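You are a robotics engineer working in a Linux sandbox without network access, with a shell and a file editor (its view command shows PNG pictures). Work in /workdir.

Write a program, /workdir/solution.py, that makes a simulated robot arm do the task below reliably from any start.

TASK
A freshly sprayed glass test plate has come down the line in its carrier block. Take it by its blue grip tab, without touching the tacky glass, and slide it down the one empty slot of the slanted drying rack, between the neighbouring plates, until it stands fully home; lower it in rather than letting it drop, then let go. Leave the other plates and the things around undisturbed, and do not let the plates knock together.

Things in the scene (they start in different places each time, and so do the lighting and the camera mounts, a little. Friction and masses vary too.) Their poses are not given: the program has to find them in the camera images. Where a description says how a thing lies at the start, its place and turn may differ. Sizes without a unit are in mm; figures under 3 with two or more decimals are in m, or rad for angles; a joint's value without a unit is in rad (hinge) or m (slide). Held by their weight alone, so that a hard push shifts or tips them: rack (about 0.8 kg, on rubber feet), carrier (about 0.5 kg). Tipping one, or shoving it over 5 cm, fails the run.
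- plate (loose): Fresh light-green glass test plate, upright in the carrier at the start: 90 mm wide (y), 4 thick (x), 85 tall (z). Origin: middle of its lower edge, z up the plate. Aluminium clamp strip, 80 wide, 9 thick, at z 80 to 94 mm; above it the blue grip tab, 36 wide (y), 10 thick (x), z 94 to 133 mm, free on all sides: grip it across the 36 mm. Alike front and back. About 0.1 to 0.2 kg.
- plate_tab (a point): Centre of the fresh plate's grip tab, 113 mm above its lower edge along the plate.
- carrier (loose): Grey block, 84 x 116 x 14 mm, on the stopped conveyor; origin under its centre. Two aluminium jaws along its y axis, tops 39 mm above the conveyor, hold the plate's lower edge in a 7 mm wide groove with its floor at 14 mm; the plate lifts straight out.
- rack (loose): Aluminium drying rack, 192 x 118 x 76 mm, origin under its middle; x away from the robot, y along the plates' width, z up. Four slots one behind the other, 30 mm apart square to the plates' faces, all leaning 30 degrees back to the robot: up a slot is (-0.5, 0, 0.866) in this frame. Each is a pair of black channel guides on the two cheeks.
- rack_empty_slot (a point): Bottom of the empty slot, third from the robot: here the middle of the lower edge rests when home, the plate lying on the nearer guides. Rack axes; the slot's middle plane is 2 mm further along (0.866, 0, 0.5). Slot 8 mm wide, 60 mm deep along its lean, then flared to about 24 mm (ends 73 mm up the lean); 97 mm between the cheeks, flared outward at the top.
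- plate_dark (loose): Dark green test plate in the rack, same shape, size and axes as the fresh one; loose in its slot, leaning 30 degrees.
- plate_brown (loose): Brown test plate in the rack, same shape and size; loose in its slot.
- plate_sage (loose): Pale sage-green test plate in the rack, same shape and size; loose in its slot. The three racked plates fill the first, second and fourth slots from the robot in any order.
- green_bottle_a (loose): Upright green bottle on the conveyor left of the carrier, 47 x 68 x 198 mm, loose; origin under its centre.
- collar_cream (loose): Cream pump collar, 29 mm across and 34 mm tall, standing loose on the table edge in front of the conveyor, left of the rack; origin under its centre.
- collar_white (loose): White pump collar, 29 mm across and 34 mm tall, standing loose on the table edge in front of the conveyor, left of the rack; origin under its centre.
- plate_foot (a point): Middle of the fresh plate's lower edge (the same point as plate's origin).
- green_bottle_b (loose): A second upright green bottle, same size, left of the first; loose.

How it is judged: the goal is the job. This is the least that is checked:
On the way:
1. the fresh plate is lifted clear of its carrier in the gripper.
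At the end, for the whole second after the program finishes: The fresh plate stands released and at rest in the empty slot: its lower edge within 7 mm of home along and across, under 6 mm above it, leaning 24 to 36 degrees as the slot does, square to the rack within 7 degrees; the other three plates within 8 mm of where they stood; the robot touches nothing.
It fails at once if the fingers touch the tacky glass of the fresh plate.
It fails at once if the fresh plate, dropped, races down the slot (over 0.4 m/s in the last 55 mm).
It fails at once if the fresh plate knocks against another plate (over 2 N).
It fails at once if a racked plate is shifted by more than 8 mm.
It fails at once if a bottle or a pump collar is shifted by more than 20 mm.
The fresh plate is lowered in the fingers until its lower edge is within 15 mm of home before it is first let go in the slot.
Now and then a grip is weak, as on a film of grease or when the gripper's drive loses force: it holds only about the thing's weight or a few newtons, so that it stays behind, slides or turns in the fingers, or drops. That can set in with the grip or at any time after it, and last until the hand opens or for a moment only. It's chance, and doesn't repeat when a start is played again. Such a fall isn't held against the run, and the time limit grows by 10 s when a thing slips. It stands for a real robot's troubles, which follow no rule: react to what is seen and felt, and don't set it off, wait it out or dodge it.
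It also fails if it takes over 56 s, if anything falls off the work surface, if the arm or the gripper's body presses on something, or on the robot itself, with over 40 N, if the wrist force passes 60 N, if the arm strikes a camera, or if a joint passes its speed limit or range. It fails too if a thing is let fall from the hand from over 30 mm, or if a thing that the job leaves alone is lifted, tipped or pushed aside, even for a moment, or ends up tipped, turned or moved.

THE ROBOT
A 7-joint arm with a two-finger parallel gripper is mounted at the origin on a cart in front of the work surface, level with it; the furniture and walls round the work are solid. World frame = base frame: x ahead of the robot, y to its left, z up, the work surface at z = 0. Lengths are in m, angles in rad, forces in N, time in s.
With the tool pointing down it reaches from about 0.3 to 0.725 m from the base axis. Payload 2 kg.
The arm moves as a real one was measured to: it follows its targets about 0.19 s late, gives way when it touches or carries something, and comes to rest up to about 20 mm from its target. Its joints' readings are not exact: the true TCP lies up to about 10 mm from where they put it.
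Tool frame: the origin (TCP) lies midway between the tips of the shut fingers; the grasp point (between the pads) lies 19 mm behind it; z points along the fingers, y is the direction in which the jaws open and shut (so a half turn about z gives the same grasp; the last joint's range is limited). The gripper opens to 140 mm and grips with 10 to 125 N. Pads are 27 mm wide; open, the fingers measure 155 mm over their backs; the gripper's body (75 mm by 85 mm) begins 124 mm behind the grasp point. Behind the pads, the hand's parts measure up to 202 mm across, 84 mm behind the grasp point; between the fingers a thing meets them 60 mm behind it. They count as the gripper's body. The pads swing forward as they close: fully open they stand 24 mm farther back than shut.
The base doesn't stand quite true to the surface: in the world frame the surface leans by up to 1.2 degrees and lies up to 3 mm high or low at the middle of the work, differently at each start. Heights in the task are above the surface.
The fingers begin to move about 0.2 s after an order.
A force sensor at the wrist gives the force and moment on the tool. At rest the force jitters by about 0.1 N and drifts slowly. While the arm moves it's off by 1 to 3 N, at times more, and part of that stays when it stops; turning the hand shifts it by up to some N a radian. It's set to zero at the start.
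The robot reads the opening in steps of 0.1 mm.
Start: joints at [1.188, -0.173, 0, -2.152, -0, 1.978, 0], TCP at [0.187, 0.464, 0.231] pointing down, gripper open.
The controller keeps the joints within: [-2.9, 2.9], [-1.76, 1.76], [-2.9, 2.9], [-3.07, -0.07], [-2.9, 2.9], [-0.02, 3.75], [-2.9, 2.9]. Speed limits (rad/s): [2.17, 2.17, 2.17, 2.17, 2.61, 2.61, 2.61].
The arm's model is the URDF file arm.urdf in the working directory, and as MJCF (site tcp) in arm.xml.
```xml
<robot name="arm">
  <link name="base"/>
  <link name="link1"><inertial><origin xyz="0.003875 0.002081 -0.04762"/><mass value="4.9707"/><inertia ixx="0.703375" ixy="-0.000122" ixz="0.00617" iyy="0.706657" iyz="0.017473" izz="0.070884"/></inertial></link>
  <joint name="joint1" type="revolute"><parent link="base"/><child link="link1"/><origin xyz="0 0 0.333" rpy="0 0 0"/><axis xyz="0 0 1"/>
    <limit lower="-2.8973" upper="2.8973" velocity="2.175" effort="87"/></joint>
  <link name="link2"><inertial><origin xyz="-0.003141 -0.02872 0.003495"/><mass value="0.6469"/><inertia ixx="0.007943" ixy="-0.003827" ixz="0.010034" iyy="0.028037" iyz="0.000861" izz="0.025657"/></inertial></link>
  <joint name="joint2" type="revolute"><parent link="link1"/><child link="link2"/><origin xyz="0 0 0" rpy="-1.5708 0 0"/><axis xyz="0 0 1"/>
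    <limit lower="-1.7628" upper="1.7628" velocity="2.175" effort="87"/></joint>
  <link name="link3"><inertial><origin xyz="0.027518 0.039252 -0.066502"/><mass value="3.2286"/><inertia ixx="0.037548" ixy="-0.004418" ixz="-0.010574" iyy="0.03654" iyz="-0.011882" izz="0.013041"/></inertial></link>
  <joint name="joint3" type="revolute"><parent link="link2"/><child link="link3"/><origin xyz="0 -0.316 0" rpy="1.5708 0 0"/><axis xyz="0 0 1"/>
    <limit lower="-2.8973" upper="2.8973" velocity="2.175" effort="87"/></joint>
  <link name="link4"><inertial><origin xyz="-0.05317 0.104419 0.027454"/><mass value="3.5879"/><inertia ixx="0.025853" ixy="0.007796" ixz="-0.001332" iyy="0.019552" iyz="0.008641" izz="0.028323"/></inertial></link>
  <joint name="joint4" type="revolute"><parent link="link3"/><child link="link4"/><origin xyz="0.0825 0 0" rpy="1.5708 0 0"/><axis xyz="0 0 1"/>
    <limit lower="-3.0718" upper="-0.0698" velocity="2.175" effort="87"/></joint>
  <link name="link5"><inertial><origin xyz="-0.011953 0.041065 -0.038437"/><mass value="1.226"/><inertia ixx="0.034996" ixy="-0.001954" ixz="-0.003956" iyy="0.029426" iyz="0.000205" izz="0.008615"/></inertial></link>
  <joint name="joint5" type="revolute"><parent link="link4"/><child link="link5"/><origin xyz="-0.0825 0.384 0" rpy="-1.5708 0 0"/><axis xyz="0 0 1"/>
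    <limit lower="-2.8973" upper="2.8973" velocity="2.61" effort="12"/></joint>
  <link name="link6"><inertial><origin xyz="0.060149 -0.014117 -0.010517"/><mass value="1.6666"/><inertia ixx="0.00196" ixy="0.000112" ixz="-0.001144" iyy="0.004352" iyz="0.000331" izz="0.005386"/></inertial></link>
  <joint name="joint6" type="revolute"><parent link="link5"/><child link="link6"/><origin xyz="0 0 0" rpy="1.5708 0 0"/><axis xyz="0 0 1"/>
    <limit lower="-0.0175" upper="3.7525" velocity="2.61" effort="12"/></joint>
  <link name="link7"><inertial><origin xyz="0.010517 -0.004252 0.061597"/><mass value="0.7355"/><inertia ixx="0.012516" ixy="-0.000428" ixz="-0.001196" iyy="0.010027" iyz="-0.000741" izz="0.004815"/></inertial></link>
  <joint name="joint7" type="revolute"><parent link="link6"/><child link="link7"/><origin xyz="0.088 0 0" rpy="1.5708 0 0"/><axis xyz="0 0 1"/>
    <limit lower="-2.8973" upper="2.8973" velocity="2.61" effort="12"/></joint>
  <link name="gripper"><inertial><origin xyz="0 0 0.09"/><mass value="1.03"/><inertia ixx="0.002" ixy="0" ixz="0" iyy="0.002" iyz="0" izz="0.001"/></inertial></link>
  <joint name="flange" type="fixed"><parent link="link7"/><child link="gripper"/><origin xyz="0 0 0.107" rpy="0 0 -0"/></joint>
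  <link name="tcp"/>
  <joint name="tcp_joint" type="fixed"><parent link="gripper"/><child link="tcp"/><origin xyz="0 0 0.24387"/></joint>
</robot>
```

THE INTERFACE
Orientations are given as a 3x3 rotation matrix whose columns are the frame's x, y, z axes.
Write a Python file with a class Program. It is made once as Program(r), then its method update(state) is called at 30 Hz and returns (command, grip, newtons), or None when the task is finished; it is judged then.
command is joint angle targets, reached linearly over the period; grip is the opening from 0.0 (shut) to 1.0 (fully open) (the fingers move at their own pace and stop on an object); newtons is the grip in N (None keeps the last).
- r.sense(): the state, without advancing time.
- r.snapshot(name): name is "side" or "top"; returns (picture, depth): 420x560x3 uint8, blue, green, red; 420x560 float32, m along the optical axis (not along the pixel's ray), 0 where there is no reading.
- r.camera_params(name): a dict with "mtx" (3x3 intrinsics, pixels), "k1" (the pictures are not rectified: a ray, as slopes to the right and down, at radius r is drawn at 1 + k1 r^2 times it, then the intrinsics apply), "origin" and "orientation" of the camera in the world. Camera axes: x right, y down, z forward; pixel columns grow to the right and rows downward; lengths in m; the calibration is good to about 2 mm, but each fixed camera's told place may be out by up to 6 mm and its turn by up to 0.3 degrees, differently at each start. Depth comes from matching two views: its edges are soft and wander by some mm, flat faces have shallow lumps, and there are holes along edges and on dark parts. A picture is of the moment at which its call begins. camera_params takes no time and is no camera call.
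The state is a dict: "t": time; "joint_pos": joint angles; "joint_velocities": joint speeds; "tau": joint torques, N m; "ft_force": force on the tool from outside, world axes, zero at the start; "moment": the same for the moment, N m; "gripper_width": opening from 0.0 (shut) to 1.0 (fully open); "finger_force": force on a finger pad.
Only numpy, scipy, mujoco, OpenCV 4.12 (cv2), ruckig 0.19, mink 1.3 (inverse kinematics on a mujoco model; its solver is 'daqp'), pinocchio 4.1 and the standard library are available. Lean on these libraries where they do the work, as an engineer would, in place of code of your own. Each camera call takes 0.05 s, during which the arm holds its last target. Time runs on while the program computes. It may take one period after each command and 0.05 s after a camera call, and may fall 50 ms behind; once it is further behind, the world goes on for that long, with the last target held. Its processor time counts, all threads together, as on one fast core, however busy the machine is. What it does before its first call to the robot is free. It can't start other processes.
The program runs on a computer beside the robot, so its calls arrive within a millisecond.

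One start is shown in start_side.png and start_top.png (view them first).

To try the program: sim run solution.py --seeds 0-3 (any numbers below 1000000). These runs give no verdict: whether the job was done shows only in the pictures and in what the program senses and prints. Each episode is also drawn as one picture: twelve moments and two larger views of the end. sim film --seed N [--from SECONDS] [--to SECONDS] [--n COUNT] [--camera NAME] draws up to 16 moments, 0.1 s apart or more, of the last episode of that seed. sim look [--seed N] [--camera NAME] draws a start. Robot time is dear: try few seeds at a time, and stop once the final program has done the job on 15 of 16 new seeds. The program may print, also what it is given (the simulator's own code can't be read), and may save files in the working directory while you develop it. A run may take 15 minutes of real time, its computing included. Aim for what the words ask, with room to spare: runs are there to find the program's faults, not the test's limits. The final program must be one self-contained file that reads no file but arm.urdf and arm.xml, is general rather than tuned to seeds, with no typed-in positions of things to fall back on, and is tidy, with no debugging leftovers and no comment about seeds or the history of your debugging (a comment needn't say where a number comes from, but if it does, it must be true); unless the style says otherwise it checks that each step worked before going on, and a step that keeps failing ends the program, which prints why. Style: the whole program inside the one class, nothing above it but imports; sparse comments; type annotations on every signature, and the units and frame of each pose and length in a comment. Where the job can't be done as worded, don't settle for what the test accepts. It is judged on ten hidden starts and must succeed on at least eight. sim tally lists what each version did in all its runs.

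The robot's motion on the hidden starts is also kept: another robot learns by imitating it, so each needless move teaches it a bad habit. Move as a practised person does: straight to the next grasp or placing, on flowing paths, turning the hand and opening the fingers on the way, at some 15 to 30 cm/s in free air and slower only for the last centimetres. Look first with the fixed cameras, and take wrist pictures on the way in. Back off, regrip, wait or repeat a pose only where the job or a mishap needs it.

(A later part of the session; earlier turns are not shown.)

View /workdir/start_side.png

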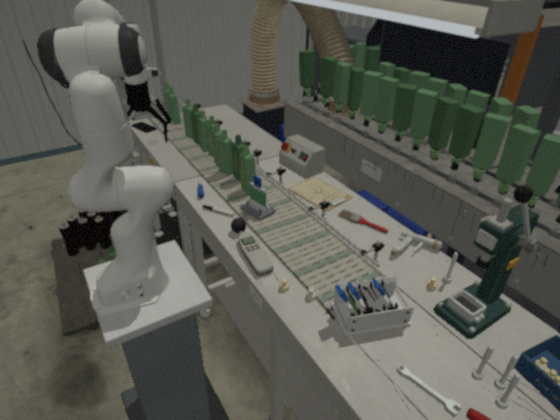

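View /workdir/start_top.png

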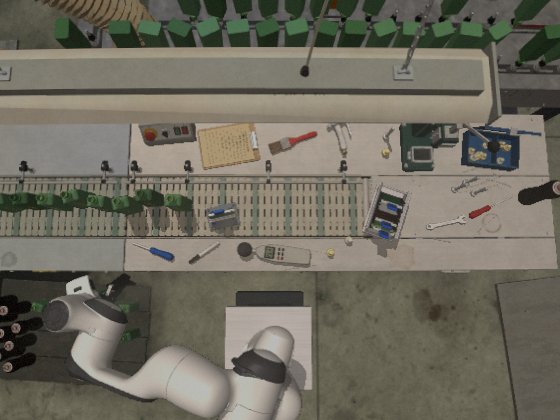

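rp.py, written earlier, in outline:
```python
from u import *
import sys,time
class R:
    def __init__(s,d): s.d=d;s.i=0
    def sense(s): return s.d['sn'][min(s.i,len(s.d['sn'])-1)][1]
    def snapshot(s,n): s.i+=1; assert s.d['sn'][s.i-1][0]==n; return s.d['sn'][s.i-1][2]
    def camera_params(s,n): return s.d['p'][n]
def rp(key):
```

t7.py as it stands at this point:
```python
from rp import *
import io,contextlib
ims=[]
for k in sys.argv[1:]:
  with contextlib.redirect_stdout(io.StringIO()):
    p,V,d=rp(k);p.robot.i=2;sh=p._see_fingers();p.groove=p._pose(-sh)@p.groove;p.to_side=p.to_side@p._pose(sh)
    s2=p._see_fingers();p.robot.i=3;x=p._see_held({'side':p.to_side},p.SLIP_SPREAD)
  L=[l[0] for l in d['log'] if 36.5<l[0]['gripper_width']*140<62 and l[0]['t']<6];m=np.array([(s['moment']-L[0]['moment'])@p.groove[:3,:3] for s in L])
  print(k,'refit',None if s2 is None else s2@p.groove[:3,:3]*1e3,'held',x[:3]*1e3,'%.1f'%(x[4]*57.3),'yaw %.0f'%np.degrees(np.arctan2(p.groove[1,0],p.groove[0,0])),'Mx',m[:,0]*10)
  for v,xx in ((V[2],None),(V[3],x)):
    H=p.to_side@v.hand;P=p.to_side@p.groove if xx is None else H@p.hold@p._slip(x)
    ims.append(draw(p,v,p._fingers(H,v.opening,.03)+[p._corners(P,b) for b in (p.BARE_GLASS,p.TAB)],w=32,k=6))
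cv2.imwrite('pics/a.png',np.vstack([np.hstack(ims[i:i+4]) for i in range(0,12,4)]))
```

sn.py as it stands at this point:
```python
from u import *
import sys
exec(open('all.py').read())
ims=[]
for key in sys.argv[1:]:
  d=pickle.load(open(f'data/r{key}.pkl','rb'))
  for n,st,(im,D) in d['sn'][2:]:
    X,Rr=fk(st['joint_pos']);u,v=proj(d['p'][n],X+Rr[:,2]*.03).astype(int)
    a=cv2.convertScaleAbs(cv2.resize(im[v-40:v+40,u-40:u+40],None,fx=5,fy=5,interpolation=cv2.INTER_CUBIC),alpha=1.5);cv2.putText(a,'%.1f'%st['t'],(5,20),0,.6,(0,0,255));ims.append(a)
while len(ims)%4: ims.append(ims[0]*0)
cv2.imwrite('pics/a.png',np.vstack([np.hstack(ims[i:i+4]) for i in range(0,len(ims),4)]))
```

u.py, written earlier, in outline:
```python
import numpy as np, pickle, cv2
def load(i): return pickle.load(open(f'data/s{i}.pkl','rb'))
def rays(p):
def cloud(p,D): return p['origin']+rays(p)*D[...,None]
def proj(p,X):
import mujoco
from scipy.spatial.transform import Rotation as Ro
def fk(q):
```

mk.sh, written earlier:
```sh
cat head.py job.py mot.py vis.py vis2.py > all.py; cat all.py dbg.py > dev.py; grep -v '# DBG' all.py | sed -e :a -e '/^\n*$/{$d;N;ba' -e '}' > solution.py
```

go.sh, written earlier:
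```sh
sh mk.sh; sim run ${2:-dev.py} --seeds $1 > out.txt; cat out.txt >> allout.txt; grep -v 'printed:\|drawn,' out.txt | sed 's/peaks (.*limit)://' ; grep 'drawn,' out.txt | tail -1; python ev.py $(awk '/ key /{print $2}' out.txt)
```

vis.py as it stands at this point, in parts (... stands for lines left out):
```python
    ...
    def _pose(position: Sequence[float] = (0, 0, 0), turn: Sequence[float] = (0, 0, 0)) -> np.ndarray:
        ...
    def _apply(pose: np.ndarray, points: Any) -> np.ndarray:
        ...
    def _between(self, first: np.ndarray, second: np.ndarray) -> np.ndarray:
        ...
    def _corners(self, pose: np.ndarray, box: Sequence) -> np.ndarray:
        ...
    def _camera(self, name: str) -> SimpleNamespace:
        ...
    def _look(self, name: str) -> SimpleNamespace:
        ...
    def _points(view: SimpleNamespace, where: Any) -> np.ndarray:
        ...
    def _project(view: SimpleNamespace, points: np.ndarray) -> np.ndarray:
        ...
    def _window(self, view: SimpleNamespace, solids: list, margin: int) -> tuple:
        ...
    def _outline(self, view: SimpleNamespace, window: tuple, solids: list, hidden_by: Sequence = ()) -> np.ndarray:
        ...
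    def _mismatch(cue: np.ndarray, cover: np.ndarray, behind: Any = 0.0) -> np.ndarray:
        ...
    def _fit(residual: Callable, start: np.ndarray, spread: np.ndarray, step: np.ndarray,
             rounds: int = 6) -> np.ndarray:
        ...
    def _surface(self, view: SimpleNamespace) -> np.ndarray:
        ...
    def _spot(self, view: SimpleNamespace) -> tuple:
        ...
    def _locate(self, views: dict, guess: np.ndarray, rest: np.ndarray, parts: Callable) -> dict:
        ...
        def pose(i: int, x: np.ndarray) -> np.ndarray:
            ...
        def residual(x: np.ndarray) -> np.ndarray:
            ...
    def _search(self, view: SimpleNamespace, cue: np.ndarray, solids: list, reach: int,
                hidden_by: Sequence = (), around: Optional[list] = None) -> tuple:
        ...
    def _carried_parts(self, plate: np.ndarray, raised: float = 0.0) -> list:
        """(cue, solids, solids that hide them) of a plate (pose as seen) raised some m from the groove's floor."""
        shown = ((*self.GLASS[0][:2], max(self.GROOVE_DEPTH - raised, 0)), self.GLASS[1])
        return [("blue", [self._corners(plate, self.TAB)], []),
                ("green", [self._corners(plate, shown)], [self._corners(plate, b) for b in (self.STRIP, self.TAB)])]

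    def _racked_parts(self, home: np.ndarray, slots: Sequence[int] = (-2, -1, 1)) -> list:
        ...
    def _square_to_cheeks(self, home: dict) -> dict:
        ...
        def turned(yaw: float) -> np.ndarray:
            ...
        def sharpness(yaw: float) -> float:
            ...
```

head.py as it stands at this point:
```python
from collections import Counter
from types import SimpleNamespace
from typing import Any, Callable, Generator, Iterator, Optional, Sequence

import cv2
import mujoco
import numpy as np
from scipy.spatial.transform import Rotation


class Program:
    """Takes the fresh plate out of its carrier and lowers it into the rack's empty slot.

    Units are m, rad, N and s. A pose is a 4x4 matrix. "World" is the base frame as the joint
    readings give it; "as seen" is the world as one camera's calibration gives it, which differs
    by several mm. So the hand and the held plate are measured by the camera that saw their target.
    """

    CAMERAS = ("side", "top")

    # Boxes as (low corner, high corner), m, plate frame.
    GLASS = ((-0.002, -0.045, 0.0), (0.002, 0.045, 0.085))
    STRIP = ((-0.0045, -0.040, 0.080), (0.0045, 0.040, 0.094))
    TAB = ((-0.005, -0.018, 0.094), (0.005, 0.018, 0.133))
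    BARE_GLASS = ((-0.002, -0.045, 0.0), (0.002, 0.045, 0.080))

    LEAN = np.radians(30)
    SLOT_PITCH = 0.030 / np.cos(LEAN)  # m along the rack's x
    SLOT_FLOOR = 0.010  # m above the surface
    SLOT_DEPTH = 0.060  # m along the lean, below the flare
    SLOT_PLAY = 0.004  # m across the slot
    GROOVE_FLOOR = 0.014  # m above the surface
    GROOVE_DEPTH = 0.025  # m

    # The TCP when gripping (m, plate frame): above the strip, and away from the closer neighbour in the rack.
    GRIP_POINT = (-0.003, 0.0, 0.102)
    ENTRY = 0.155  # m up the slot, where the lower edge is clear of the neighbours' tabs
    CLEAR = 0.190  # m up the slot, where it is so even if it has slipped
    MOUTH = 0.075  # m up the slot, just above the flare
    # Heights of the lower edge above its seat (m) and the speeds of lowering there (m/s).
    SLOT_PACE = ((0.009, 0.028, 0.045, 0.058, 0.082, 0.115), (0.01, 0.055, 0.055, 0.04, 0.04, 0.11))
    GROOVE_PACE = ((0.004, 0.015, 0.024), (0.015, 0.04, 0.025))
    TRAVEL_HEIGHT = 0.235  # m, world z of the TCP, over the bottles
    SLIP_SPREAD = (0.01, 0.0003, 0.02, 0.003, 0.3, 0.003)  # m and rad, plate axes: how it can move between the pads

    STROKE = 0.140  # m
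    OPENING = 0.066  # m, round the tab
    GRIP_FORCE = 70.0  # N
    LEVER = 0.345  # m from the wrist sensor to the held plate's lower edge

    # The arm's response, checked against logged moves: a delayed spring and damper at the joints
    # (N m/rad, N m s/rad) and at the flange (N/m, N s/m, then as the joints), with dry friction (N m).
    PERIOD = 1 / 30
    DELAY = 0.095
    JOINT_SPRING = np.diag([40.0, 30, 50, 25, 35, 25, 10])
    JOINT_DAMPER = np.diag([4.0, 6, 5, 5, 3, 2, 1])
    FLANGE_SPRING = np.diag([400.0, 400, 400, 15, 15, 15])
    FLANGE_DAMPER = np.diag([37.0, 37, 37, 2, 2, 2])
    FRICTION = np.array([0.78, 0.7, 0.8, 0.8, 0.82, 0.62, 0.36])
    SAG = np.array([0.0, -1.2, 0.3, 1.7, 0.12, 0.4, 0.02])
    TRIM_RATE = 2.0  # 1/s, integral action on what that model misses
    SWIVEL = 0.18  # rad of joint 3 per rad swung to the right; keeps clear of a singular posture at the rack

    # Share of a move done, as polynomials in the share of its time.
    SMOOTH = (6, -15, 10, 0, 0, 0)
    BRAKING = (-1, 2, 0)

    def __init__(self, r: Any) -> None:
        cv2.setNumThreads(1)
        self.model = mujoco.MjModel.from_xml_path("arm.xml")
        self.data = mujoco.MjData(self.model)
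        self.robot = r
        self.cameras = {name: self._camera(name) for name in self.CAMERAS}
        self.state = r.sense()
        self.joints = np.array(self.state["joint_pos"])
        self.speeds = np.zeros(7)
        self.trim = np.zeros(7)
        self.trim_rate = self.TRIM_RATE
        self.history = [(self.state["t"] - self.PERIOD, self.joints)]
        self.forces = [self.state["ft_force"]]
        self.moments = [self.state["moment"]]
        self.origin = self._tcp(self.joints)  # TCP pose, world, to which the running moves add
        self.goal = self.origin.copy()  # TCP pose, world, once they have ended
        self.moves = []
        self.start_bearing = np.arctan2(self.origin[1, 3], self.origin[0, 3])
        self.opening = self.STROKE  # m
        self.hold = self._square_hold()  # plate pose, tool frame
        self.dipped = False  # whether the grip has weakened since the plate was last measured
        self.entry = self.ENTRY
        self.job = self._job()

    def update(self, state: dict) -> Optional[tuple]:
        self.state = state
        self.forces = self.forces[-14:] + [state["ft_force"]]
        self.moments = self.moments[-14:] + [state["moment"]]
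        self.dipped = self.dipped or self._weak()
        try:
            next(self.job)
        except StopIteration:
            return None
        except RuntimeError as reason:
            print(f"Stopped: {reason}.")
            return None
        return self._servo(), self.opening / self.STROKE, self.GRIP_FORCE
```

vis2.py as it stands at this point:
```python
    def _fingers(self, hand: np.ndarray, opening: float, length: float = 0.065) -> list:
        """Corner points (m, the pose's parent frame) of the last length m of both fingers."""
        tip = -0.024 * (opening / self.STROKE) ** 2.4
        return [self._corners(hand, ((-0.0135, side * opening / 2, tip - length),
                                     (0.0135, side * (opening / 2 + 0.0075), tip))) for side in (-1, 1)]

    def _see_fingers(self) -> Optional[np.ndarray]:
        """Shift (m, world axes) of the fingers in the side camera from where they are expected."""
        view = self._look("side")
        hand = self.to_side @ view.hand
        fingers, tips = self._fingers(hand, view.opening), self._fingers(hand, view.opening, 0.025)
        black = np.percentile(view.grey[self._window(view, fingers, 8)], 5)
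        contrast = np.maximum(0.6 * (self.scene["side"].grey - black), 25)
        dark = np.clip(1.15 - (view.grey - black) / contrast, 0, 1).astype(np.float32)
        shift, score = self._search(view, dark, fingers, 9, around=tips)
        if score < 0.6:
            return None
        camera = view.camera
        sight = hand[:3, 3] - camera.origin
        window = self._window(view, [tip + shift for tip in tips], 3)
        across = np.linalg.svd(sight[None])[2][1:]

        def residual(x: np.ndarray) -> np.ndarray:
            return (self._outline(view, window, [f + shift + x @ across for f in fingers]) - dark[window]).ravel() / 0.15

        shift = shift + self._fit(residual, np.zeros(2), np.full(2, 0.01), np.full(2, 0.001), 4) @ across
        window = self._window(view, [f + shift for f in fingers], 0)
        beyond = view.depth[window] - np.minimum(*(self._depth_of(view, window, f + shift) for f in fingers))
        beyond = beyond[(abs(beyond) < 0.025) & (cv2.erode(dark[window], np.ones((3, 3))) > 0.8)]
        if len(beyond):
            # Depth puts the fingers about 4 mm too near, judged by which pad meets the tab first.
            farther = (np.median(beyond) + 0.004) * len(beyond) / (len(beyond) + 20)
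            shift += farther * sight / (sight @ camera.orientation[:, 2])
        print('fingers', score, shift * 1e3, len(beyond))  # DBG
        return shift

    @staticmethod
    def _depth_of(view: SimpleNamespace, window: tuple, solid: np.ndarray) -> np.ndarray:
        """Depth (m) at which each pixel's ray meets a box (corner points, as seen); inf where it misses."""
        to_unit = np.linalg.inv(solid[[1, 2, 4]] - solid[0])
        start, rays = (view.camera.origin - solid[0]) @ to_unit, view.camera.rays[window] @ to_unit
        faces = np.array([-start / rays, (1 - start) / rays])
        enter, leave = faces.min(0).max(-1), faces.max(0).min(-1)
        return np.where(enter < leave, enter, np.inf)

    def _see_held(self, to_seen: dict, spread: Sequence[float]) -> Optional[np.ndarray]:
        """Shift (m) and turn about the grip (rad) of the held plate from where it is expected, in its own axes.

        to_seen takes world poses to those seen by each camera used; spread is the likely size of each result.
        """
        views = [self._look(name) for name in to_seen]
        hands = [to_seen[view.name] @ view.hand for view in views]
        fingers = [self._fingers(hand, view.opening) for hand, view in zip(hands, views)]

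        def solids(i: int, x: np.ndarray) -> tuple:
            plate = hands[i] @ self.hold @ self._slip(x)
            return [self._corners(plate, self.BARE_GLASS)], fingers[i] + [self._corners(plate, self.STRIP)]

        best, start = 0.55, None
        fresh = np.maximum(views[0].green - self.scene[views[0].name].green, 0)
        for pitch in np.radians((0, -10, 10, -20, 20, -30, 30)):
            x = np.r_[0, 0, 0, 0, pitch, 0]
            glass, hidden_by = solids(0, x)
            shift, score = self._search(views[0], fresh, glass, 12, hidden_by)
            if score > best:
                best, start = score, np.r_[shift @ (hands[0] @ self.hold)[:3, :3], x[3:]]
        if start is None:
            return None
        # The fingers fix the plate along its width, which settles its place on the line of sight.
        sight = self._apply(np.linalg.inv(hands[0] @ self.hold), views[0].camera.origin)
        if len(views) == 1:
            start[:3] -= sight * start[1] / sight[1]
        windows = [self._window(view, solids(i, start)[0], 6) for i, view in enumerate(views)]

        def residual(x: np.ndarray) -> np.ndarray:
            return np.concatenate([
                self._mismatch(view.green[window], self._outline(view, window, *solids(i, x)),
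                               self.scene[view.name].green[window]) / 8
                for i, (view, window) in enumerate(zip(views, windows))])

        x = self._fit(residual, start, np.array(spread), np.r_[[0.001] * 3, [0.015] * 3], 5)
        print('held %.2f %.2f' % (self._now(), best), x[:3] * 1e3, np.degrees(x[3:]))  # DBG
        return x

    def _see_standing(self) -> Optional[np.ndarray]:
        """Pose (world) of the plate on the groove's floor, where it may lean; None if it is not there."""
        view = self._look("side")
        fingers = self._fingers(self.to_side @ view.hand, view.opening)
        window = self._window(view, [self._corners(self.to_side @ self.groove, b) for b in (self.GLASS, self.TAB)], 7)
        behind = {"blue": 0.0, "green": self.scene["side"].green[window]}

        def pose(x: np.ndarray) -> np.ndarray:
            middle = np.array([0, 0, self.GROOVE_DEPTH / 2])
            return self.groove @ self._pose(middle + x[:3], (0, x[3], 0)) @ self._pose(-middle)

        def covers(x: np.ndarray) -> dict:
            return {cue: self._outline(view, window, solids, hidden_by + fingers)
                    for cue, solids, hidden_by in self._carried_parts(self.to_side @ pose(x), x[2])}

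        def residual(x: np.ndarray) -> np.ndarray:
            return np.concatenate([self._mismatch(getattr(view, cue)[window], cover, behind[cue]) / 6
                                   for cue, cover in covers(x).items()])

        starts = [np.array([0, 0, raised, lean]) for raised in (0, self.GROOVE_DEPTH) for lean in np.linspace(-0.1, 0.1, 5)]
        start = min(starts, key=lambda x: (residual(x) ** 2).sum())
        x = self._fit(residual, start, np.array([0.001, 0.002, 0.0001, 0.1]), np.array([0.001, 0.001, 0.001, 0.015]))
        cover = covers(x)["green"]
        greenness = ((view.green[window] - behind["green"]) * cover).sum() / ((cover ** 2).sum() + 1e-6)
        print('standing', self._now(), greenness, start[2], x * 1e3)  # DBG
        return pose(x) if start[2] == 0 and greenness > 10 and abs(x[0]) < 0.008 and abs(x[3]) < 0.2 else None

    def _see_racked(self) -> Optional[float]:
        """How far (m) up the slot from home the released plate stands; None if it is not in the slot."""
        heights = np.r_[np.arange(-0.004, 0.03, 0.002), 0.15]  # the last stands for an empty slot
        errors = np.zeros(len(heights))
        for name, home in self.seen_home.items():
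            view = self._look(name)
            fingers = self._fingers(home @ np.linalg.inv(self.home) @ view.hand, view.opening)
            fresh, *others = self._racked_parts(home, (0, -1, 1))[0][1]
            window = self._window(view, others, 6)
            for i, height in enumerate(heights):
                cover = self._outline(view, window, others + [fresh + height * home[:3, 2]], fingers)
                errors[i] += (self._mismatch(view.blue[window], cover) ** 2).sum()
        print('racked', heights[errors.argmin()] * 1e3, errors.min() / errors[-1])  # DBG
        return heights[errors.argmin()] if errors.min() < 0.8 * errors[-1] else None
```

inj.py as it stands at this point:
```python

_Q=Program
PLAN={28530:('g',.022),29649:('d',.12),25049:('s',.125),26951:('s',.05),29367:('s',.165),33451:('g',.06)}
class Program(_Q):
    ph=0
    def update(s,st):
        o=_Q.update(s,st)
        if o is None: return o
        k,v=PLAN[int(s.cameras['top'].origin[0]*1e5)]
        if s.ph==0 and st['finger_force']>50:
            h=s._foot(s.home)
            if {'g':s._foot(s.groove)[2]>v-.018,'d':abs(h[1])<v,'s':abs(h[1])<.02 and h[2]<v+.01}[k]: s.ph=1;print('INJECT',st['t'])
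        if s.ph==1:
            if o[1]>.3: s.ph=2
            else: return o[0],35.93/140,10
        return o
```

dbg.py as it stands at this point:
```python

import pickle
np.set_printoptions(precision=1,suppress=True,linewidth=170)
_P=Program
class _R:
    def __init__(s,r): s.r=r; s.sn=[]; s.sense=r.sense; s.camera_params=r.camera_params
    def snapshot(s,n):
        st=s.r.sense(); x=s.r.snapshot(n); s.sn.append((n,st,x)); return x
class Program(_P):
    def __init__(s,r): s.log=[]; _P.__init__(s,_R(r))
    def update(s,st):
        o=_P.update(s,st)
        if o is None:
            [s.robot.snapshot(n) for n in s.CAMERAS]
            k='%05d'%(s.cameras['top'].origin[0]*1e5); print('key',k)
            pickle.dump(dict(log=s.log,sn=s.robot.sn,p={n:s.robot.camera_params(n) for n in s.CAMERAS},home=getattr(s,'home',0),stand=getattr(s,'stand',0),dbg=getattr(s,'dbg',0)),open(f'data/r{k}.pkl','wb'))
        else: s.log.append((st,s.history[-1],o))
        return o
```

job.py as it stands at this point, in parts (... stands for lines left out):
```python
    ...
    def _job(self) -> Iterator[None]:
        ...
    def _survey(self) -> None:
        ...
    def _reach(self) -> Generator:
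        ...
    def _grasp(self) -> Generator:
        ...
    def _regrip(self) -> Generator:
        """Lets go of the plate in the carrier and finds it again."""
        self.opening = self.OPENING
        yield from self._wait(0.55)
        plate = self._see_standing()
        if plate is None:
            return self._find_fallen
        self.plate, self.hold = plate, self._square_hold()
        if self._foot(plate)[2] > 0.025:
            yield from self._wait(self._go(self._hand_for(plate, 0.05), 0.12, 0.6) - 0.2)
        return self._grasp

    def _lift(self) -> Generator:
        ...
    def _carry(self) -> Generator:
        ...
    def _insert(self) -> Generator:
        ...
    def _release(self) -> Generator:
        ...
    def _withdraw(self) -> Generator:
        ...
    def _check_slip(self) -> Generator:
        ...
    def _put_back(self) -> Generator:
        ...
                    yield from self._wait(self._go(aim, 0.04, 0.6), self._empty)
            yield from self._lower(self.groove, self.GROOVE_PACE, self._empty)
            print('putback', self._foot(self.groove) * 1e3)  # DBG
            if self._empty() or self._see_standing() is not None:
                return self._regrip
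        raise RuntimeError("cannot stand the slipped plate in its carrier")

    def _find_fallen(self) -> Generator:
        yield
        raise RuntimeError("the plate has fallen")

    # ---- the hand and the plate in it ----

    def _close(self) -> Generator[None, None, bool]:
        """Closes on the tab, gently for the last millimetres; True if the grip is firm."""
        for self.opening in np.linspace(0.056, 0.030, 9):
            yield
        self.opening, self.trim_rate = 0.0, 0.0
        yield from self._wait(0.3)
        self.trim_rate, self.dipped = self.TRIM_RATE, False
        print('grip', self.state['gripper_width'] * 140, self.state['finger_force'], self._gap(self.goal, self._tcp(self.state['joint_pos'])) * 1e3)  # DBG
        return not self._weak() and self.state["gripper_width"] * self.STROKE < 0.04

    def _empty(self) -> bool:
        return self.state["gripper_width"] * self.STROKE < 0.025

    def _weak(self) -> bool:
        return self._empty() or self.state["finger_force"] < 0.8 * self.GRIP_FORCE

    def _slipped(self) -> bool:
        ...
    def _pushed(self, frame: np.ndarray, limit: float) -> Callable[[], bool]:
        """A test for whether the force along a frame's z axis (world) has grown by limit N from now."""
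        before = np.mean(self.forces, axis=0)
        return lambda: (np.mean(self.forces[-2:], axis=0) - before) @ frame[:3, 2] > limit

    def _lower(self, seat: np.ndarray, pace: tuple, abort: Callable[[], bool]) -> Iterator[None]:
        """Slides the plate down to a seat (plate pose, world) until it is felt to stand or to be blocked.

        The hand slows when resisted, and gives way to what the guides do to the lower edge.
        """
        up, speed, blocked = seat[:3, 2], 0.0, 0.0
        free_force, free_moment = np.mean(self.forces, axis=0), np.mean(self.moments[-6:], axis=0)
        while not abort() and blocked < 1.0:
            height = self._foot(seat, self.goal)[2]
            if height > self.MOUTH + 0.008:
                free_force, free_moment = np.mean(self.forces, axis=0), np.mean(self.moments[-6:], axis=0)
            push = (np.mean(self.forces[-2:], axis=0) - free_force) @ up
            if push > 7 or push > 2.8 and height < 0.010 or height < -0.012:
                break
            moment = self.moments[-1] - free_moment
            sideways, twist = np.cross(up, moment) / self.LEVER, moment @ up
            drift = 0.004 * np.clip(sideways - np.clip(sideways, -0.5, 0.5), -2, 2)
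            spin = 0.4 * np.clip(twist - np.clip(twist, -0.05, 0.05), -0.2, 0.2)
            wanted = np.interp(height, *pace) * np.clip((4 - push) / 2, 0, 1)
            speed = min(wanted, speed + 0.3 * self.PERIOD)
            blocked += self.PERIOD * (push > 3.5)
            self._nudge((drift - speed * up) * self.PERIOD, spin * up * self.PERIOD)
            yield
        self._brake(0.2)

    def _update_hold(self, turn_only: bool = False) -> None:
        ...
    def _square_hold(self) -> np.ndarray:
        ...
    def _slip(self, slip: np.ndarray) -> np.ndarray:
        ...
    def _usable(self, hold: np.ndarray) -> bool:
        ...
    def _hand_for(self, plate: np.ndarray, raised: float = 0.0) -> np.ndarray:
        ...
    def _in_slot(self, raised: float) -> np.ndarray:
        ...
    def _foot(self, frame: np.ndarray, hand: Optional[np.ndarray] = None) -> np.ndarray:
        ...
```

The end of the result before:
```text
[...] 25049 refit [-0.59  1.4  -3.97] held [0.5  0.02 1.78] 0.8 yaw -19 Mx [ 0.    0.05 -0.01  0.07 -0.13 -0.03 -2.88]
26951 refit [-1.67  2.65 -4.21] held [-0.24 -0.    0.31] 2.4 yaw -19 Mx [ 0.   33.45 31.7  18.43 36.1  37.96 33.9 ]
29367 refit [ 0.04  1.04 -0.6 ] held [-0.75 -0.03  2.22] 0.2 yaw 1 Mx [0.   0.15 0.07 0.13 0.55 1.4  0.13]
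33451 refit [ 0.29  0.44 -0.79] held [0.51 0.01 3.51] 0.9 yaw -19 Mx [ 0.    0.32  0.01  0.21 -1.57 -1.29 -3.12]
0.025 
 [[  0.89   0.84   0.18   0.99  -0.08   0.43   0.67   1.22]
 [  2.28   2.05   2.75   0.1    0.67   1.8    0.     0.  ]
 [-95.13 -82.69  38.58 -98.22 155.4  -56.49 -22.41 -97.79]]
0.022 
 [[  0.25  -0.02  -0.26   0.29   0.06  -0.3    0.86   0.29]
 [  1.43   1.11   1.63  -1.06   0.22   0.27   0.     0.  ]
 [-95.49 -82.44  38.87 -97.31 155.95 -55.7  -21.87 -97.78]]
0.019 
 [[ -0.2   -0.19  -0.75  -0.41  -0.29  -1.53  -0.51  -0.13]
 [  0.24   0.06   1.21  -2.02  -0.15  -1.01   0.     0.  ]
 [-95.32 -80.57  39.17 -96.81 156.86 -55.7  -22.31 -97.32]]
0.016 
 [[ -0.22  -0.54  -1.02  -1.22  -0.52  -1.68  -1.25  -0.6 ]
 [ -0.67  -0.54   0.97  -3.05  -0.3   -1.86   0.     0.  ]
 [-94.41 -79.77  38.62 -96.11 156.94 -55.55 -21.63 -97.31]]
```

```bash
cd /workdir; python - <<'E'
from rp import *
p,V,d=rp('26951');np.set_printoptions(precision=2);p.robot.i=2;print((p.to_side@p.groove-p.groove)[:3,3]*1e3);sh=p._see_fingers();p.groove=p._pose(-sh)@p.groove
for l in d['log']:
    s=l[0]
    if 3.9<s['t']<4.6: print('%.2f w %.1f ff %.1f'%(s['t'],s['gripper_width']*140,s['finger_force']),s['ft_force']@p.groove[:3,:3],s['moment']@p.groove[:3,:3],(inv(p.groove)@p._tcp(s['joint_pos']))[:3,3]*1e3)
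import glob,io,contextlib
for f in sorted(glob.glob('data/r*.pkl')):
  with contextlib.redirect_stdout(io.StringIO()):
    p,V,d=rp(f[6:11]);v=V[0];S=p._carried_parts(p.to_side@p.groove)[1][1][0];w=p._window(v,[S],0);b=(v.depth[w]-p._depth_of(v,w,S));b=b[abs(b)<.03]
    p.robot.i=2;sh=p._see_fingers();G=p._pose(-sh)@p.groove;ray=G[:3,3]-v.camera.origin;ray/=np.linalg.norm(ray)
  i=next(i for i,l in enumerate(d['log']) if l[0]['gripper_width']*140<62);L=[l[0] for l in d['log'][i-1:i+8]];m=np.array([(s['moment']-L[0]['moment'])@G[:3,0] for s in L]);j=np.argmax(abs(m)>.09)
  e=-np.sign(m[j])*(L[j]['gripper_width']*140-34.5)/2 if j else 0
  print(f,'yaw %.0f plate depth %.1f n %d  ray shift %.1f  yerr(with current fit) %.1f'%(np.degrees(np.arctan2(G[1,0],G[0,0])),np.median(b)*1e3,len(b),sh@ray*1e3,e-(inv(G)@p._tcp(L[0]['joint_pos']))[1,3]*1e3))
E
```

```text
cheeks -0.6
[-1.42 -0.59  2.63]
fingers 0.8381685018539429 [-4.65  4.6   1.74] 95
3.91 w 66.0 ff 0.0 [ 0.31 -0.45 -1.24] [-0.04  0.1  -0.  ] [ -2.73  -0.81 108.91]
3.94 w 66.0 ff 0.0 [-0.4  -0.18 -0.93] [-0.04  0.1   0.  ] [ -2.59  -0.84 106.69]
3.98 w 66.0 ff 0.0 [-0.52  0.3  -1.02] [-0.04  0.09  0.  ] [ -2.45  -0.83 104.87]
4.01 w 66.0 ff 0.0 [-0.35 -0.22 -0.82] [-0.05  0.1   0.  ] [ -2.29  -0.82 103.48]
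4.04 w 66.0 ff 0.0 [ 0.09 -0.25 -0.99] [-0.04  0.1  -0.  ] [ -2.16  -0.78 102.49]
4.08 w 66.0 ff 0.0 [ 0.22 -0.41 -0.9 ] [-0.04  0.1  -0.  ] [ -2.05  -0.71 101.92]
4.11 w 66.0 ff 0.0 [ 0.3  -0.33 -0.69] [-0.04  0.11 -0.01] [ -1.94  -0.68 101.68]
4.14 w 66.0 ff 0.0 [ 0.31 -0.5   0.22] [-0.02  0.11  0.  ] [ -1.88  -0.65 101.67]
4.17 w 66.0 ff 0.0 [-0.02  0.05  0.31] [-0.02  0.11 -0.  ] [ -1.82  -0.63 101.68]
4.21 w 60.3 ff 7.2 [-1.09 -6.89 11.56] [-3.31  0.36 -0.01] [ -1.63  -1.01 101.85]
4.24 w 53.8 ff 0.0 [-0.1  -0.52  1.44] [ 0.04  0.19 -0.04] [ -0.61  -1.88 102.94]
4.28 w 50.0 ff 0.0 [ 0.23 -1.02  0.7 ] [-0.14  0.06  0.01] [ -0.35  -1.96 103.41]
4.31 w 46.7 ff 2.9 [-0.24 -3.34  5.18] [-1.47  0.11  0.03] [ -0.36  -1.88 103.44]
4.34 w 43.5 ff 0.4 [0.41 0.29 1.88] [ 0.3   0.09 -0.05] [ -0.08  -2.1  103.79]
4.38 w 40.2 ff 1.3 [0.26 1.08 2.84] [0.49 0.14 0.02] [  0.11  -1.8  104.07]
4.41 w 37.0 ff 0.2 [0.23 0.65 1.42] [ 0.08  0.14 -0.01] [  0.25  -0.97 104.4 ]
4.44 w 34.8 ff 37.5 [-0.14 -1.49  4.18] [-1.18  0.13  0.05] [  0.15  -0.38 104.54]
4.47 w 33.8 ff 68.5 [-0.69 -0.86  1.68] [-0.46  0.28 -0.01] [  0.24  -0.3  104.79]
4.51 w 33.8 ff 68.6 [-0.11 -0.96  2.46] [-0.59  0.17  0.  ] [  0.23  -0.3  104.78]
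4.54 w 33.8 ff 68.6 [-0.16 -0.8   2.63] [-0.57  0.17  0.01] [  0.24  -0.3  104.79]
4.58 w 33.8 ff 68.6 [-0.15 -1.06  2.38] [-0.59  0.15  0.  ] [  0.25  -0.3  104.79]
data/r25049.pkl yaw -19 plate depth -10.0 n 106  ray shift 1.6  yerr(with current fit) 1.6
data/r26041.pkl yaw -21 plate depth -6.7 n 98  ray shift 2.8  yerr(with current fit) 2.9
data/r26613.pkl yaw -16 plate depth -8.6 n 90  ray shift -0.5  yerr(with current fit) 4.3
data/r26792.pkl yaw 6 plate depth -2.3 n 288  ray shift 4.3  yerr(with current fit) -1.7
data/r26951.pkl yaw -19 plate depth -2.7 n 121  ray shift -0.1  yerr(with current fit) 13.5
data/r27141.pkl yaw -21 plate depth -1.1 n 86  ray shift -5.5  yerr(with current fit) 0.8
data/r27402.pkl yaw -9 plate depth -5.3 n 213  ray shift -0.0  yerr(with current fit) -3.8
data/r27571.pkl yaw 2 plate depth -2.6 n 279  ray shift -1.5  yerr(with current fit) 3.3
data/r27838.pkl yaw -18 plate depth 3.4 n 132  ray shift -3.0  yerr(with current fit) 2.2
data/r28067.pkl yaw -21 plate depth -14.0 n 88  ray shift -1.3  yerr(with current fit) 0.3
data/r28347.pkl yaw -13 plate depth -9.9 n 136  ray shift -3.0  yerr(with current fit) 4.0
data/r28499.pkl yaw 15 plate depth -4.9 n 320  ray shift 1.1  yerr(with current fit) 5.5
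data/r28530.pkl yaw -8 plate depth -3.2 n 220  ray shift -1.2  yerr(with current fit) 0.2
data/r28682.pkl yaw -19 plate depth -2.7 n 163  ray shift -0.2  yerr(with current fit) 1.2
data/r29068.pkl yaw 7 plate depth -2.0 n 234  ray shift -1.3  yerr(with current fit) 4.8
data/r29267.pkl yaw -11 plate depth -10.5 n 154  ray shift 0.8  yerr(with current fit) -7.6
data/r29297.pkl yaw 11 plate depth -3.0 n 256  ray shift -5.8  yerr(with current fit) -0.1
data/r29367.pkl yaw 1 plate depth -1.4 n 247  ray shift 1.1  yerr(with current fit) -1.6
data/r29649.pkl yaw -7 plate depth -4.2 n 209  ray shift 2.1  yerr(with current fit) -2.2
data/r30225.pkl yaw 10 plate depth -3.9 n 301  ray shift 5.4  yerr(with current fit) 11.6
data/r30484.pkl yaw -12 plate depth -6.2 n 147  ray shift -1.7  yerr(with current fit) 1.8
data/r30704.pkl yaw -21 plate depth -8.1 n 137  ray shift -1.9  yerr(with current fit) 1.0
data/r31300.pkl yaw -7 plate depth -0.8 n 247  ray shift 0.9  yerr(with current fit) 0.6
data/r31381.pkl yaw -7 plate depth -4.4 n 166  ray shift -2.3  yerr(with current fit) 3.3
data/r31760.pkl yaw -15 plate depth -5.9 n 180  ray shift 2.8  yerr(with current fit) 0.9
data/r32206.pkl yaw 6 plate depth -4.6 n 305  ray shift -2.6  yerr(with current fit) 7.4
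data/r32524.pkl yaw -11 plate depth -7.1 n 156  ray shift -1.1  yerr(with current fit) 2.1
data/r32717.pkl yaw -18 plate depth -8.9 n 124  ray shift 0.9  yerr(with current fit) 7.6
data/r33269.pkl yaw 16 plate depth -0.8 n 288  ray shift 0.3  yerr(with current fit) 1.1
data/r33451.pkl yaw -19 plate depth -15.4 n 76  ray shift -4.0  yerr(with current fit) 3.7
```

```bash
cd /workdir; python - <<'E'
s=open('vis.py').read()
s=s.replace("max(self.GROOVE_DEPTH - raised, 0)","max(self.GROOVE_HIDES - raised, 0)")
open('vis.py','w').write(s)
s=open('head.py').read()
s=s.replace("    GROOVE_DEPTH = 0.025  # m\n","    GROOVE_DEPTH = 0.025  # m\n    GROOVE_HIDES = 0.020  # m of the glass, from the cameras\n").replace("0.0, 0.102)","0.0, 0.103)")
open('head.py','w').write(s)
s=open('vis2.py').read()
s=s.replace("        tip = -0.024 * (opening / self.STROKE) ** 2.4","        # The pads swing back as they open, and their outline ends a little short of where they touch.\n        tip = -0.024 * (opening / self.STROKE) ** 2.4 - 0.005")
open('vis2.py','w').write(s)
s=open('inj.py').read()
s=s.replace("35.93/140","36.12/140").replace("28530:('g',.022)","28530:('d',.05)")
open('inj.py','w').write(s)
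E
sh mk.sh; cat dev.py inj.py > devinj.py; sh go.sh 16-19 devinj.py| grep -v '_reach\|cheeks'; python t7.py 28530 29649 25049 26951 2>/dev/null;  python sn.py 28530
```

```text
seed 16: ran (23.27 s, 0.06 s of it while the program computed)
   {'wrist_N': 2.45, 'joint_speed': 0.49}
    fingers 0.7421214580535889 [-4.7  1.4 -2.4] 137
    3.51 _grasp
    grip 33.285 68.59139876643894 [ 1.1 -0.8  0.1  0.1 -1.8 -0.4]
    4.88 _lift
    held 5.59 0.96 [-1.4  0.   1.3] [-0.   0.2  0. ]
    5.59 _carry
    INJECT 7.025
    7.26 _check_slip
    7.56 _put_back
    held 7.61 0.85 [4.8 0.  3.9] [-0.   0.4  0.1]
    held 9.93 0.95 [-1.1 -0.   1.9] [-0.  -0.1 -0. ]
    putback [0.7 0.6 1.6]
    standing 12.1083 20.081789 0.0 [-0.   2.5  0.   9.4]
    12.11 _regrip
    standing 12.725 19.078098 0.0 [-1.2 -0.2 -0.  19.9]
    12.72 _grasp
    grip 33.285 68.62696681637317 [ 0.7 -0.4 -0.4 -2.7 -1.  -0.1]
    13.79 _lift
    held 14.51 0.96 [-2.8 -0.   2.8] [-0.  -1.6 -0. ]
    14.51 _carry
    16.44 _insert
    held 16.54 0.92 [0.1 4.5 1.7] [-0.1 -1.7  0.6]
    end 20.31 False [ 2.8 -0.5  2.8] 68.96712973510148
    20.31 _release
    racked -2.0 0.39418566852755405
    The plate stands in its slot.
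    key 28530
seed 17: ran (22.68 s)
   {'wrist_N': 2.84, 'joint_speed': 0.52}
    fingers 0.7546680569648743 [-7.2  6.2 -3.1] 143
    3.32 _grasp
    grip 33.39 68.6945550565963 [ 1.1 -0.6 -0.1  0.3 -1.5 -0.5]
    4.68 _lift
    held 5.40 0.98 [-1.1  0.   1.6] [-0.   0.1  0.1]
    5.40 _carry
    INJECT 6.6
    6.83 _check_slip
    7.13 _put_back
    held 7.18 0.90 [2.7 0.  6.4] [-0.  -0.2  0. ]
    held 9.60 0.96 [0.2 0.  1.6] [-0.   1.1  0. ]
    putback [1.1 0.2 1. ]
    standing 11.8167 22.581059 0.0 [-0.4  0.8  0.   9.1]
    11.82 _regrip
    standing 12.4333 22.558823 0.0 [-0.5 -0.   0.  22.4]
    12.43 _grasp
    grip 33.39 68.5268078232184 [ 0.5 -0.5 -0.  -3.7 -0.5 -2.2]
    13.50 _lift
    held 14.22 0.97 [-2.2  0.   2.2] [-0.  -1.3  0. ]
    14.22 _carry
    16.18 _insert
    held 16.28 0.82 [-4.8  5.6  4.6] [ 0.1 -2.6  0.4]
    end 19.72 False [ 3.7 -0.2  4.9] 68.91578053124249
    19.72 _release
    racked -2.0 0.468193413629028
    The plate stands in its slot.
    key 29649
seed 18: ran (25.58 s)
   {'wrist_N': 3.42, 'joint_speed': 0.55}
    fingers 0.8253065347671509 [-7.4  2.6 -2.1] 56
    2.98 _grasp
    grip 33.495000000000005 68.55232112583857 [ 0.8 -0.4 -0.5  0.1 -0.7 -1.5]
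    4.35 _lift
    held 5.07 0.96 [-0.8 -0.   5. ] [-0.   0.9 -0. ]
    5.07 _carry
    7.50 _insert
    held 7.60 0.80 [-2.6 10.1  0.4] [ 0.  -1.   0.1]
    INJECT 8.0667
    end 8.30 True [  1.2  -1.1 107.8] 11.692944444391564
    8.30 _withdraw
    9.00 _put_back
    held 9.05 0.84 [ 3.9  0.  11.1] [-0.   1.7 -0. ]
    held 11.90 0.94 [-0.4 -0.   6.2] [-0.   1.  -0.1]
    putback [ 0.4 -0.3  4.7]
    standing 13.9167 22.33008 0.0 [-0.4  3.6  0.  15.7]
    13.92 _regrip
    standing 14.5333 21.371548 0.0 [ -0.5   3.2   0.  -30.8]
    14.53 _grasp
    grip 33.6 68.60205299766676 [ 1.3  1.7 -1.5 -0.1 -0.3 -0.8]
    15.63 _lift
    held 16.35 0.94 [-5.8 -0.   7.2] [-0.  -2.3  0. ]
    16.35 _carry
    18.92 _insert
    held 19.02 0.87 [-3.   0.7  4.1] [-0.1 -3.2  0.7]
    end 22.62 False [ 3.1 -0.5  4.2] 68.95974342451154
    22.62 _release
    racked -2.0 0.3983662002920378
    The plate stands in its slot.
    key 25049
seed 19: ran (17.37 s)
   {'wrist_N': 3.16, 'joint_speed': 0.44}
    fingers 0.8524659276008606 [-4.7  5.3 -2.8] 119
    3.15 _grasp
    grip 33.705 68.42661000963176 [ 0.8 -0.9 -0.4  0.5 -0.9 -0. ]
    4.52 _lift
    4.62 _check_slip
    4.92 _put_back
    putback [-0.   0.  -3.3]
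    standing 5.6333 18.47671 0.0 [-0.8  4.   0.   3.1]
    5.63 _regrip
    standing 6.25 17.560448 0.0 [-1.3  4.1  0.  14.7]
    6.25 _grasp
    grip 33.705 68.52799654587216 [ 0.1  0.2 -1.2 -2.   0.   0.3]
    7.32 _lift
    held 8.03 0.93 [-1.3 -0.   4.2] [-0.  -0.7 -0.1]
    8.03 _carry
    10.67 _insert
    held 10.77 0.90 [-1.9 10.1  3.2] [-0.2 -0.5 -1.2]
    INJECT 12.4333
    end 14.43 True [ 3.4 -1.5  4.3] 5.5746301263570786
    14.43 _release
    racked -2.0 0.3816355753309626
    The plate stands in its slot.
    key 26951
4 run
seed 19 drawn, picture: /workdir/pics/film_58_19.png
28530 side moved [0.8 0.4 0.2] fresh [ 0.1 -0.1 -0. ] top moved [3.  0.6] fresh [ 0.2 -0.6  0.2] vmax j7 -1.26 at 15.7
29649 side moved [0.1 0.5 0.1] fresh [0.2 0.1 0.2] top moved [3.7 0.2] fresh [-0.  -1.4  0.3] vmax j1 -1.13 at 1.9
25049 side moved [1.2 0.1 0.2] fresh [ 0.  -0.1 -0.1] top moved [2.8 0.5] fresh [ 0.1 -0.2  0.1] vmax j7 -1.45 at 6.5
26951 side moved [0.3 0.1 0.3] fresh [ 0.3 -0.9 -0.7] top moved [3.2 0.5] fresh [ 0.3 -0.5  0.2] vmax j7 -1.09 at 9.6
28530 refit [-0.98 -1.46 -2.59] held [-1.42  0.02  1.26] 0.2 yaw -7 Mx [ 0.    0.19  0.09  0.13  0.1   0.1  -0.25]
29649 refit [-0.85 -0.37 -3.13] held [-1.1   0.01  1.59] 0.1 yaw -8 Mx [ 0.   -0.24  0.01 -0.16 -0.08 -0.07  0.76]
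25049 refit [-0.68  1.63 -3.52] held [-0.77 -0.01  4.96] 0.9 yaw -19 Mx [ 0.   -0.17 -0.08  0.05  0.32  0.38 -0.78]
26951 refit [-0.58 -1.   -1.89] held [-5.95 -0.01 15.36] -3.3 yaw -20 Mx [ 0.    0.15 -0.01 -0.87  0.77  0.73 -1.49 -0.39  0.33  0.09]
```

```bash
cd /workdir; sed -i 's/self._wait(0.55)/self._wait(0.7)/' job.py; sed -i 's#36.12/140#36.45/140#' inj.py; sh mk.sh; cat dev.py inj.py > devinj.py; sh go.sh 16-18 devinj.py| grep -v '_reach\|cheeks'; python sn.py 28530 25049; python - <<'E'
from u import *
for k in ('28530','25049'):
  print(np.array([(l[0]['t'],l[0]['finger_force']) for l in pickle.load(open(f'data/r{k}.pkl','rb'))['log'] if 7<l[0]['t']<11][::6]).T)
E
```

```text
seed 16: ran (27.92 s, 0.07 s of it while the program computed)
   {'wrist_N': 3.57, 'joint_speed': 0.49}
    fingers 0.7461808323860168 [-4.1  2.2 -3.2] 136
    3.52 _grasp
    grip 33.18 68.57352827559225 [ 1.1 -0.7  0.   0.3 -1.8  0.4]
    4.88 _lift
    held 5.63 0.95 [-1.3  0.   1.3] [0.  0.1 0. ]
    5.63 _carry
    INJECT 7.0667
    7.30 _check_slip
    7.60 _put_back
    held 10.00 0.63 [ 2.5  0.  -0.6] [ 0.   5.1 -0. ]
    putback [  0.1   0.1 -11.2]
    standing 12.9833 3.5732615 0.025 [  2.5   4.6   0.  -37.2]
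    held 13.53 0.58 [-20.3   0.   36.7] [ 0. -8. -0.]
    putback [  2.1   0.4 -11.2]
    standing 16.5167 3.325866 0.0 [ 1.4  5.2 -0.  17. ]
    putback [ -1.9   0.  -11.3]
    standing 20.2167 2.8923159 0.025 [1.5 5.4 0.  9.9]
    putback [  4.1  -0.2 -11.2]
    standing 23.9167 3.6123853 0.0 [ 1.6  6.1 -0.  60.2]
    held 24.47 0.56 [-29.5   0.   41.2] [  0. -10.  -0.]
    putback [-3.7  0.5  3.4]
    standing 26.5167 3.475757 0.025 [  2.9   3.   -0.  179.5]
    Stopped: cannot stand the slipped plate in its carrier.
    key 28530
seed 17: ran (28.52 s, 0.1 s of it while the program computed)
   {'wrist_N': 4.33, 'joint_speed': 0.64}
    fingers 0.759836733341217 [-7.8  5.4 -2.5] 125
    3.33 _grasp
    grip 33.495000000000005 68.52995040258975 [ 1.  -0.5 -0.3  0.3 -1.1 -0.9]
    4.70 _lift
    held 5.45 0.97 [-1.   0.   2.7] [-0.   0.3  0. ]
    5.45 _carry
    INJECT 6.65
    6.88 _check_slip
    7.18 _put_back
    held 7.23 0.71 [-31.3   0.1 -48.5] [-0.  42.4 -0.2]
    held 9.68 0.56 [ -9.2   0.  -44.6] [ 0.   1.7 -0.1]
    putback [ -0.3  -0.6 -11.1]
    standing 12.7333 3.873859 0.025 [1.8 3.8 0.  8. ]
    held 13.28 0.56 [-2.9  0.   8.7] [ 0.   1.3 -0.1]
    putback [  1.7  -0.3 -11.3]
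    standing 16.2667 3.8234901 0.025 [ 1.3  4.7  0.  40.4]
    held 16.82 0.55 [-1.8  0.   7.9] [ 0.   2.4 -0.1]
    putback [ -1.8  -0.2 -11. ]
    standing 19.8333 4.0477242 0.025 [ 0.8  5.6  0.  73. ]
    held 20.38 0.57 [-1.   0.  10.3] [ 0.   0.5 -0.1]
    putback [  4.8  -0.2 -10.8]
    standing 23.3667 3.839375 0.025 [ 1.1  4.6  0.  42.1]
    putback [ -3.3  -0.4 -10.8]
    standing 27.0667 3.9195774 0.025 [ 1.1  3.9  0.  17.7]
    Stopped: cannot stand the slipped plate in its carrier.
    key 29649
seed 18: ran (29.42 s)
   {'wrist_N': 8.67, 'joint_speed': 0.55}
    fingers 0.8253065347671509 [-7.4  2.6 -2.1] 56
    2.98 _grasp
    grip 33.495000000000005 68.55232112583857 [ 0.8 -0.4 -0.5  0.1 -0.7 -1.5]
    4.35 _lift
    held 5.07 0.96 [-0.8 -0.   5. ] [-0.   0.9 -0. ]
    5.07 _carry
    7.50 _insert
    held 7.60 0.80 [-2.6 10.1  0.4] [ 0.  -1.   0.1]
    INJECT 8.0667
    end 8.30 True [  1.2  -1.1 107.8] 8.075400177331176
    8.30 _withdraw
    9.00 _put_back
    held 11.90 0.66 [-6.2  0.  -0.7] [ 0.  -1.4 -0. ]
    putback [  0.1   0.  -11.2]
    standing 14.8833 3.1542406 0.025 [  1.    1.4   0.  -64. ]
    held 15.43 0.60 [-1.5  0.  53. ] [-0.   2.7 -0. ]
    putback [  2.    0.6 -11.2]
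    standing 18.45 2.8303502 0.0 [  0.3   1.7  -0.  -23.5]
    putback [ -1.9   0.1 -11.2]
    standing 22.15 2.1313705 0.0 [ 0.8  0.8 -0.  -0.4]
    putback [  4.3  -0.3 -11.2]
    standing 25.85 2.3830452 0.0 [  1.3  -0.9  -0.  -10. ]
    held 26.40 0.55 [-35.7   0.   41.3] [  0.  -12.2  -0. ]
    putback [-3.5 -0.2 22.5]
    standing 28.0167 3.6588063 0.0 [  2.   -0.1  -0.  159.6]
    Stopped: cannot stand the slipped plate in its carrier.
    key 25049
3 run
seed 18 drawn, picture: /workdir/pics/film_61_18.png
28530 side moved [0.4 0.3 0.1] fresh [-0.  -0.3 -0.3] top moved [0.2 0.8] fresh [-0.1 -2.2  0.5] vmax j7 -1.25 at 6.8
29649 side moved [0.9 0.2 0.3] fresh [-0.  -0.7 -0.7] top moved [0.1 0.3] fresh [ 0.4  0.5 -0. ] vmax j7 1.66 at 13.1
25049 side moved [0.2 2.1 0.7] fresh [ 0.9 -2.1 -1.4] top moved [17.6  1.1] fresh [4.2 0.8 0.5] vmax j7 -1.45 at 6.5
[[ 7.03  7.23  7.43  7.68  7.88  8.08  8.28  8.48  8.68  8.88  9.08  9.28  9.48  9.68  9.88 10.13 10.33 10.53 10.73 10.93]
 [68.66 68.67  0.    0.    0.    0.    0.    0.    0.    0.    0.    0.    0.    0.    0.    0.    0.    0.    0.    0.  ]]
[[ 7.03  7.23  7.43  7.73  7.93  8.13  8.33  8.53  8.73  8.93  9.18  9.38  9.58  9.78  9.98 10.18 10.38 10.58 10.78 10.98]
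 [68.64 68.64 68.64 68.65 68.65 68.64  2.93  0.    0.    0.    0.    0.    0.    0.    0.    0.    0.    0.    0.    0.  ]]
```

```bash
cd /workdir; python - <<'E'
s=open('job.py').read()
s=s.replace('''self.STROKE < 0.025
''','''self.STROKE < 0.025 or self._recent("finger_force", 4) < 0.2
''')
s=s.replace('''    def _find_fallen(self) -> Generator:
        yield
        raise RuntimeError("the plate has fallen")

''','').replace("            return self._find_fallen",'''            raise RuntimeError("the plate has fallen and is not in its carrier")''')
s=s.replace("np.mean(self.forces, axis=0)",'self._recent("ft_force", 15)').replace("np.mean(self.forces[-2:], axis=0)",'self._recent("ft_force", 2)').replace("np.mean(self.moments[-6:], axis=0)",'self._recent("moment", 6)').replace("self.moments[-1]",'self.state["moment"]')
s=s.replace("    def _empty",'''    def _recent(self, reading: str, periods: int) -> np.ndarray:
        return np.mean([state[reading] for state in self.states[-periods:]], axis=0)

    def _empty''')
open('job.py','w').write(s)
s=open('head.py').read()
s=s.replace('''        self.forces = [self.state["ft_force"]]
        self.moments = [self.state["moment"]]
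''','''        self.states = [self.state]
''').replace('''        self.forces = self.forces[-14:] + [state["ft_force"]]
        self.moments = self.moments[-14:] + [state["moment"]]
''','''        self.states = self.states[-14:] + [state]
''')
open('head.py','w').write(s)
s=open('inj.py').read()
s=s.replace("s.ph=1;print","s.ph=1;s.t0=st['t'];print").replace("36.45/140","(36.33 if st['t']-s.t0<.3 else 36.1)/140")
open('inj.py','w').write(s)
E
sh mk.sh; grep -n 'self.forces\|self.moments' all.py; cat dev.py inj.py > devinj.py; sh go.sh 16-18 devinj.py| grep -v '_reach\|cheeks'; python sn.py 28530 25049
```

```text
seed 16: ran (9.71 s, 0.06 s of it while the program computed)
   {'wrist_N': 2.42, 'joint_speed': 0.49}
    fingers 0.7421214580535889 [-4.7  1.4 -2.4] 137
    3.51 _grasp
    grip 33.285 68.59139876643894 [ 1.1 -0.8  0.1  0.1 -1.8 -0.4]
    4.88 _lift
    held 5.59 0.96 [-1.4  0.   1.3] [-0.   0.2  0. ]
    5.59 _carry
    INJECT 7.025
    7.26 _check_slip
    7.56 _regrip
    standing 8.3083 1.3977479 0.0 [   3.1   -0.1   -0.  -134.6]
    Stopped: the plate has fallen and is not in its carrier.
    key 28530
seed 17: ran (22.92 s, 0.07 s of it while the program computed)
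   {'wrist_N': 2.94, 'joint_speed': 0.52}
    fingers 0.7539644837379456 [-7.1  7.3 -4.3] 123
    3.39 _grasp
    grip 33.285 68.56174079468474 [ 1.2 -0.8  0.   0.4 -1.8 -0. ]
    4.76 _lift
    held 5.51 0.98 [-0.8 -0.   0.9] [0.  0.3 0.1]
    5.51 _carry
    INJECT 6.7083
    6.94 _check_slip
    7.24 _put_back
    held 7.29 0.91 [ 3.7 -0.   5.5] [-0.   0.1  0. ]
    held 9.68 0.97 [0.3 0.  1.2] [-0.   1.1  0. ]
    putback [1.  0.6 1. ]
    standing 11.8917 22.707197 0.0 [0.  1.3 0.  2.5]
    11.89 _regrip
    standing 12.6417 22.03972 0.0 [-0.9 -0.4  0.  18.9]
    12.64 _grasp
    grip 33.285 68.70134736411273 [ 0.7  0.1 -0.3 -2.8 -0.7 -0.4]
    13.74 _lift
    held 14.46 0.97 [-2.1 -0.   2.6] [ 0.  -1.3  0.1]
    14.46 _carry
    16.43 _insert
    held 16.52 0.82 [-4.6  5.3  4.3] [ 0.1 -2.9  0.5]
    end 19.96 False [ 3.6 -0.3  5.1] 68.97626047488302
    19.96 _release
    racked -2.0 0.4678579755772122
    The plate stands in its slot.
    key 29649
seed 18: ran (11.27 s)
   {'wrist_N': 3.41, 'joint_speed': 0.55}
    fingers 0.8253065347671509 [-7.4  2.6 -2.1] 56
    2.98 _grasp
    grip 33.495000000000005 68.55232112583857 [ 0.8 -0.4 -0.5  0.1 -0.7 -1.5]
    4.35 _lift
    held 5.07 0.96 [-0.8 -0.   5. ] [-0.   0.9 -0. ]
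    5.07 _carry
    7.50 _insert
    held 7.60 0.80 [-2.6 10.1  0.4] [ 0.  -1.   0.1]
    INJECT 8.0667
    end 8.30 True [  1.2  -1.1 107.8] 9.33360964001622
    8.30 _withdraw
    9.00 _put_back
    putback [  58.4 -417.5  162.9]
    9.12 _regrip
    standing 9.8667 3.7172332 0.025 [  0.8   4.    0.  -64.5]
    Stopped: the plate has fallen and is not in its carrier.
    key 25049
3 run
seed 18 drawn, picture: /workdir/pics/film_64_18.png
28530 side moved [4.  9.6 0.4] fresh [ 0.2 -0.6 -0.4] top moved [9.1 0.9] fresh [-22.7  -2.3  -2.9] vmax j7 -1.25 at 6.8
29649 side moved [0.2 0.1 0.1] fresh [0.2 0.1 0.2] top moved [4.1 0.2] fresh [-0.1 -0.8  0.2] vmax j1 -1.13 at 2.0
25049 side moved [0.3 2.2 1.2] fresh [ 0.5 -1.9 -1.4] top moved [17.8  1.1] fresh [ 5.  -0.1  0.8] vmax j7 -1.45 at 6.5
```

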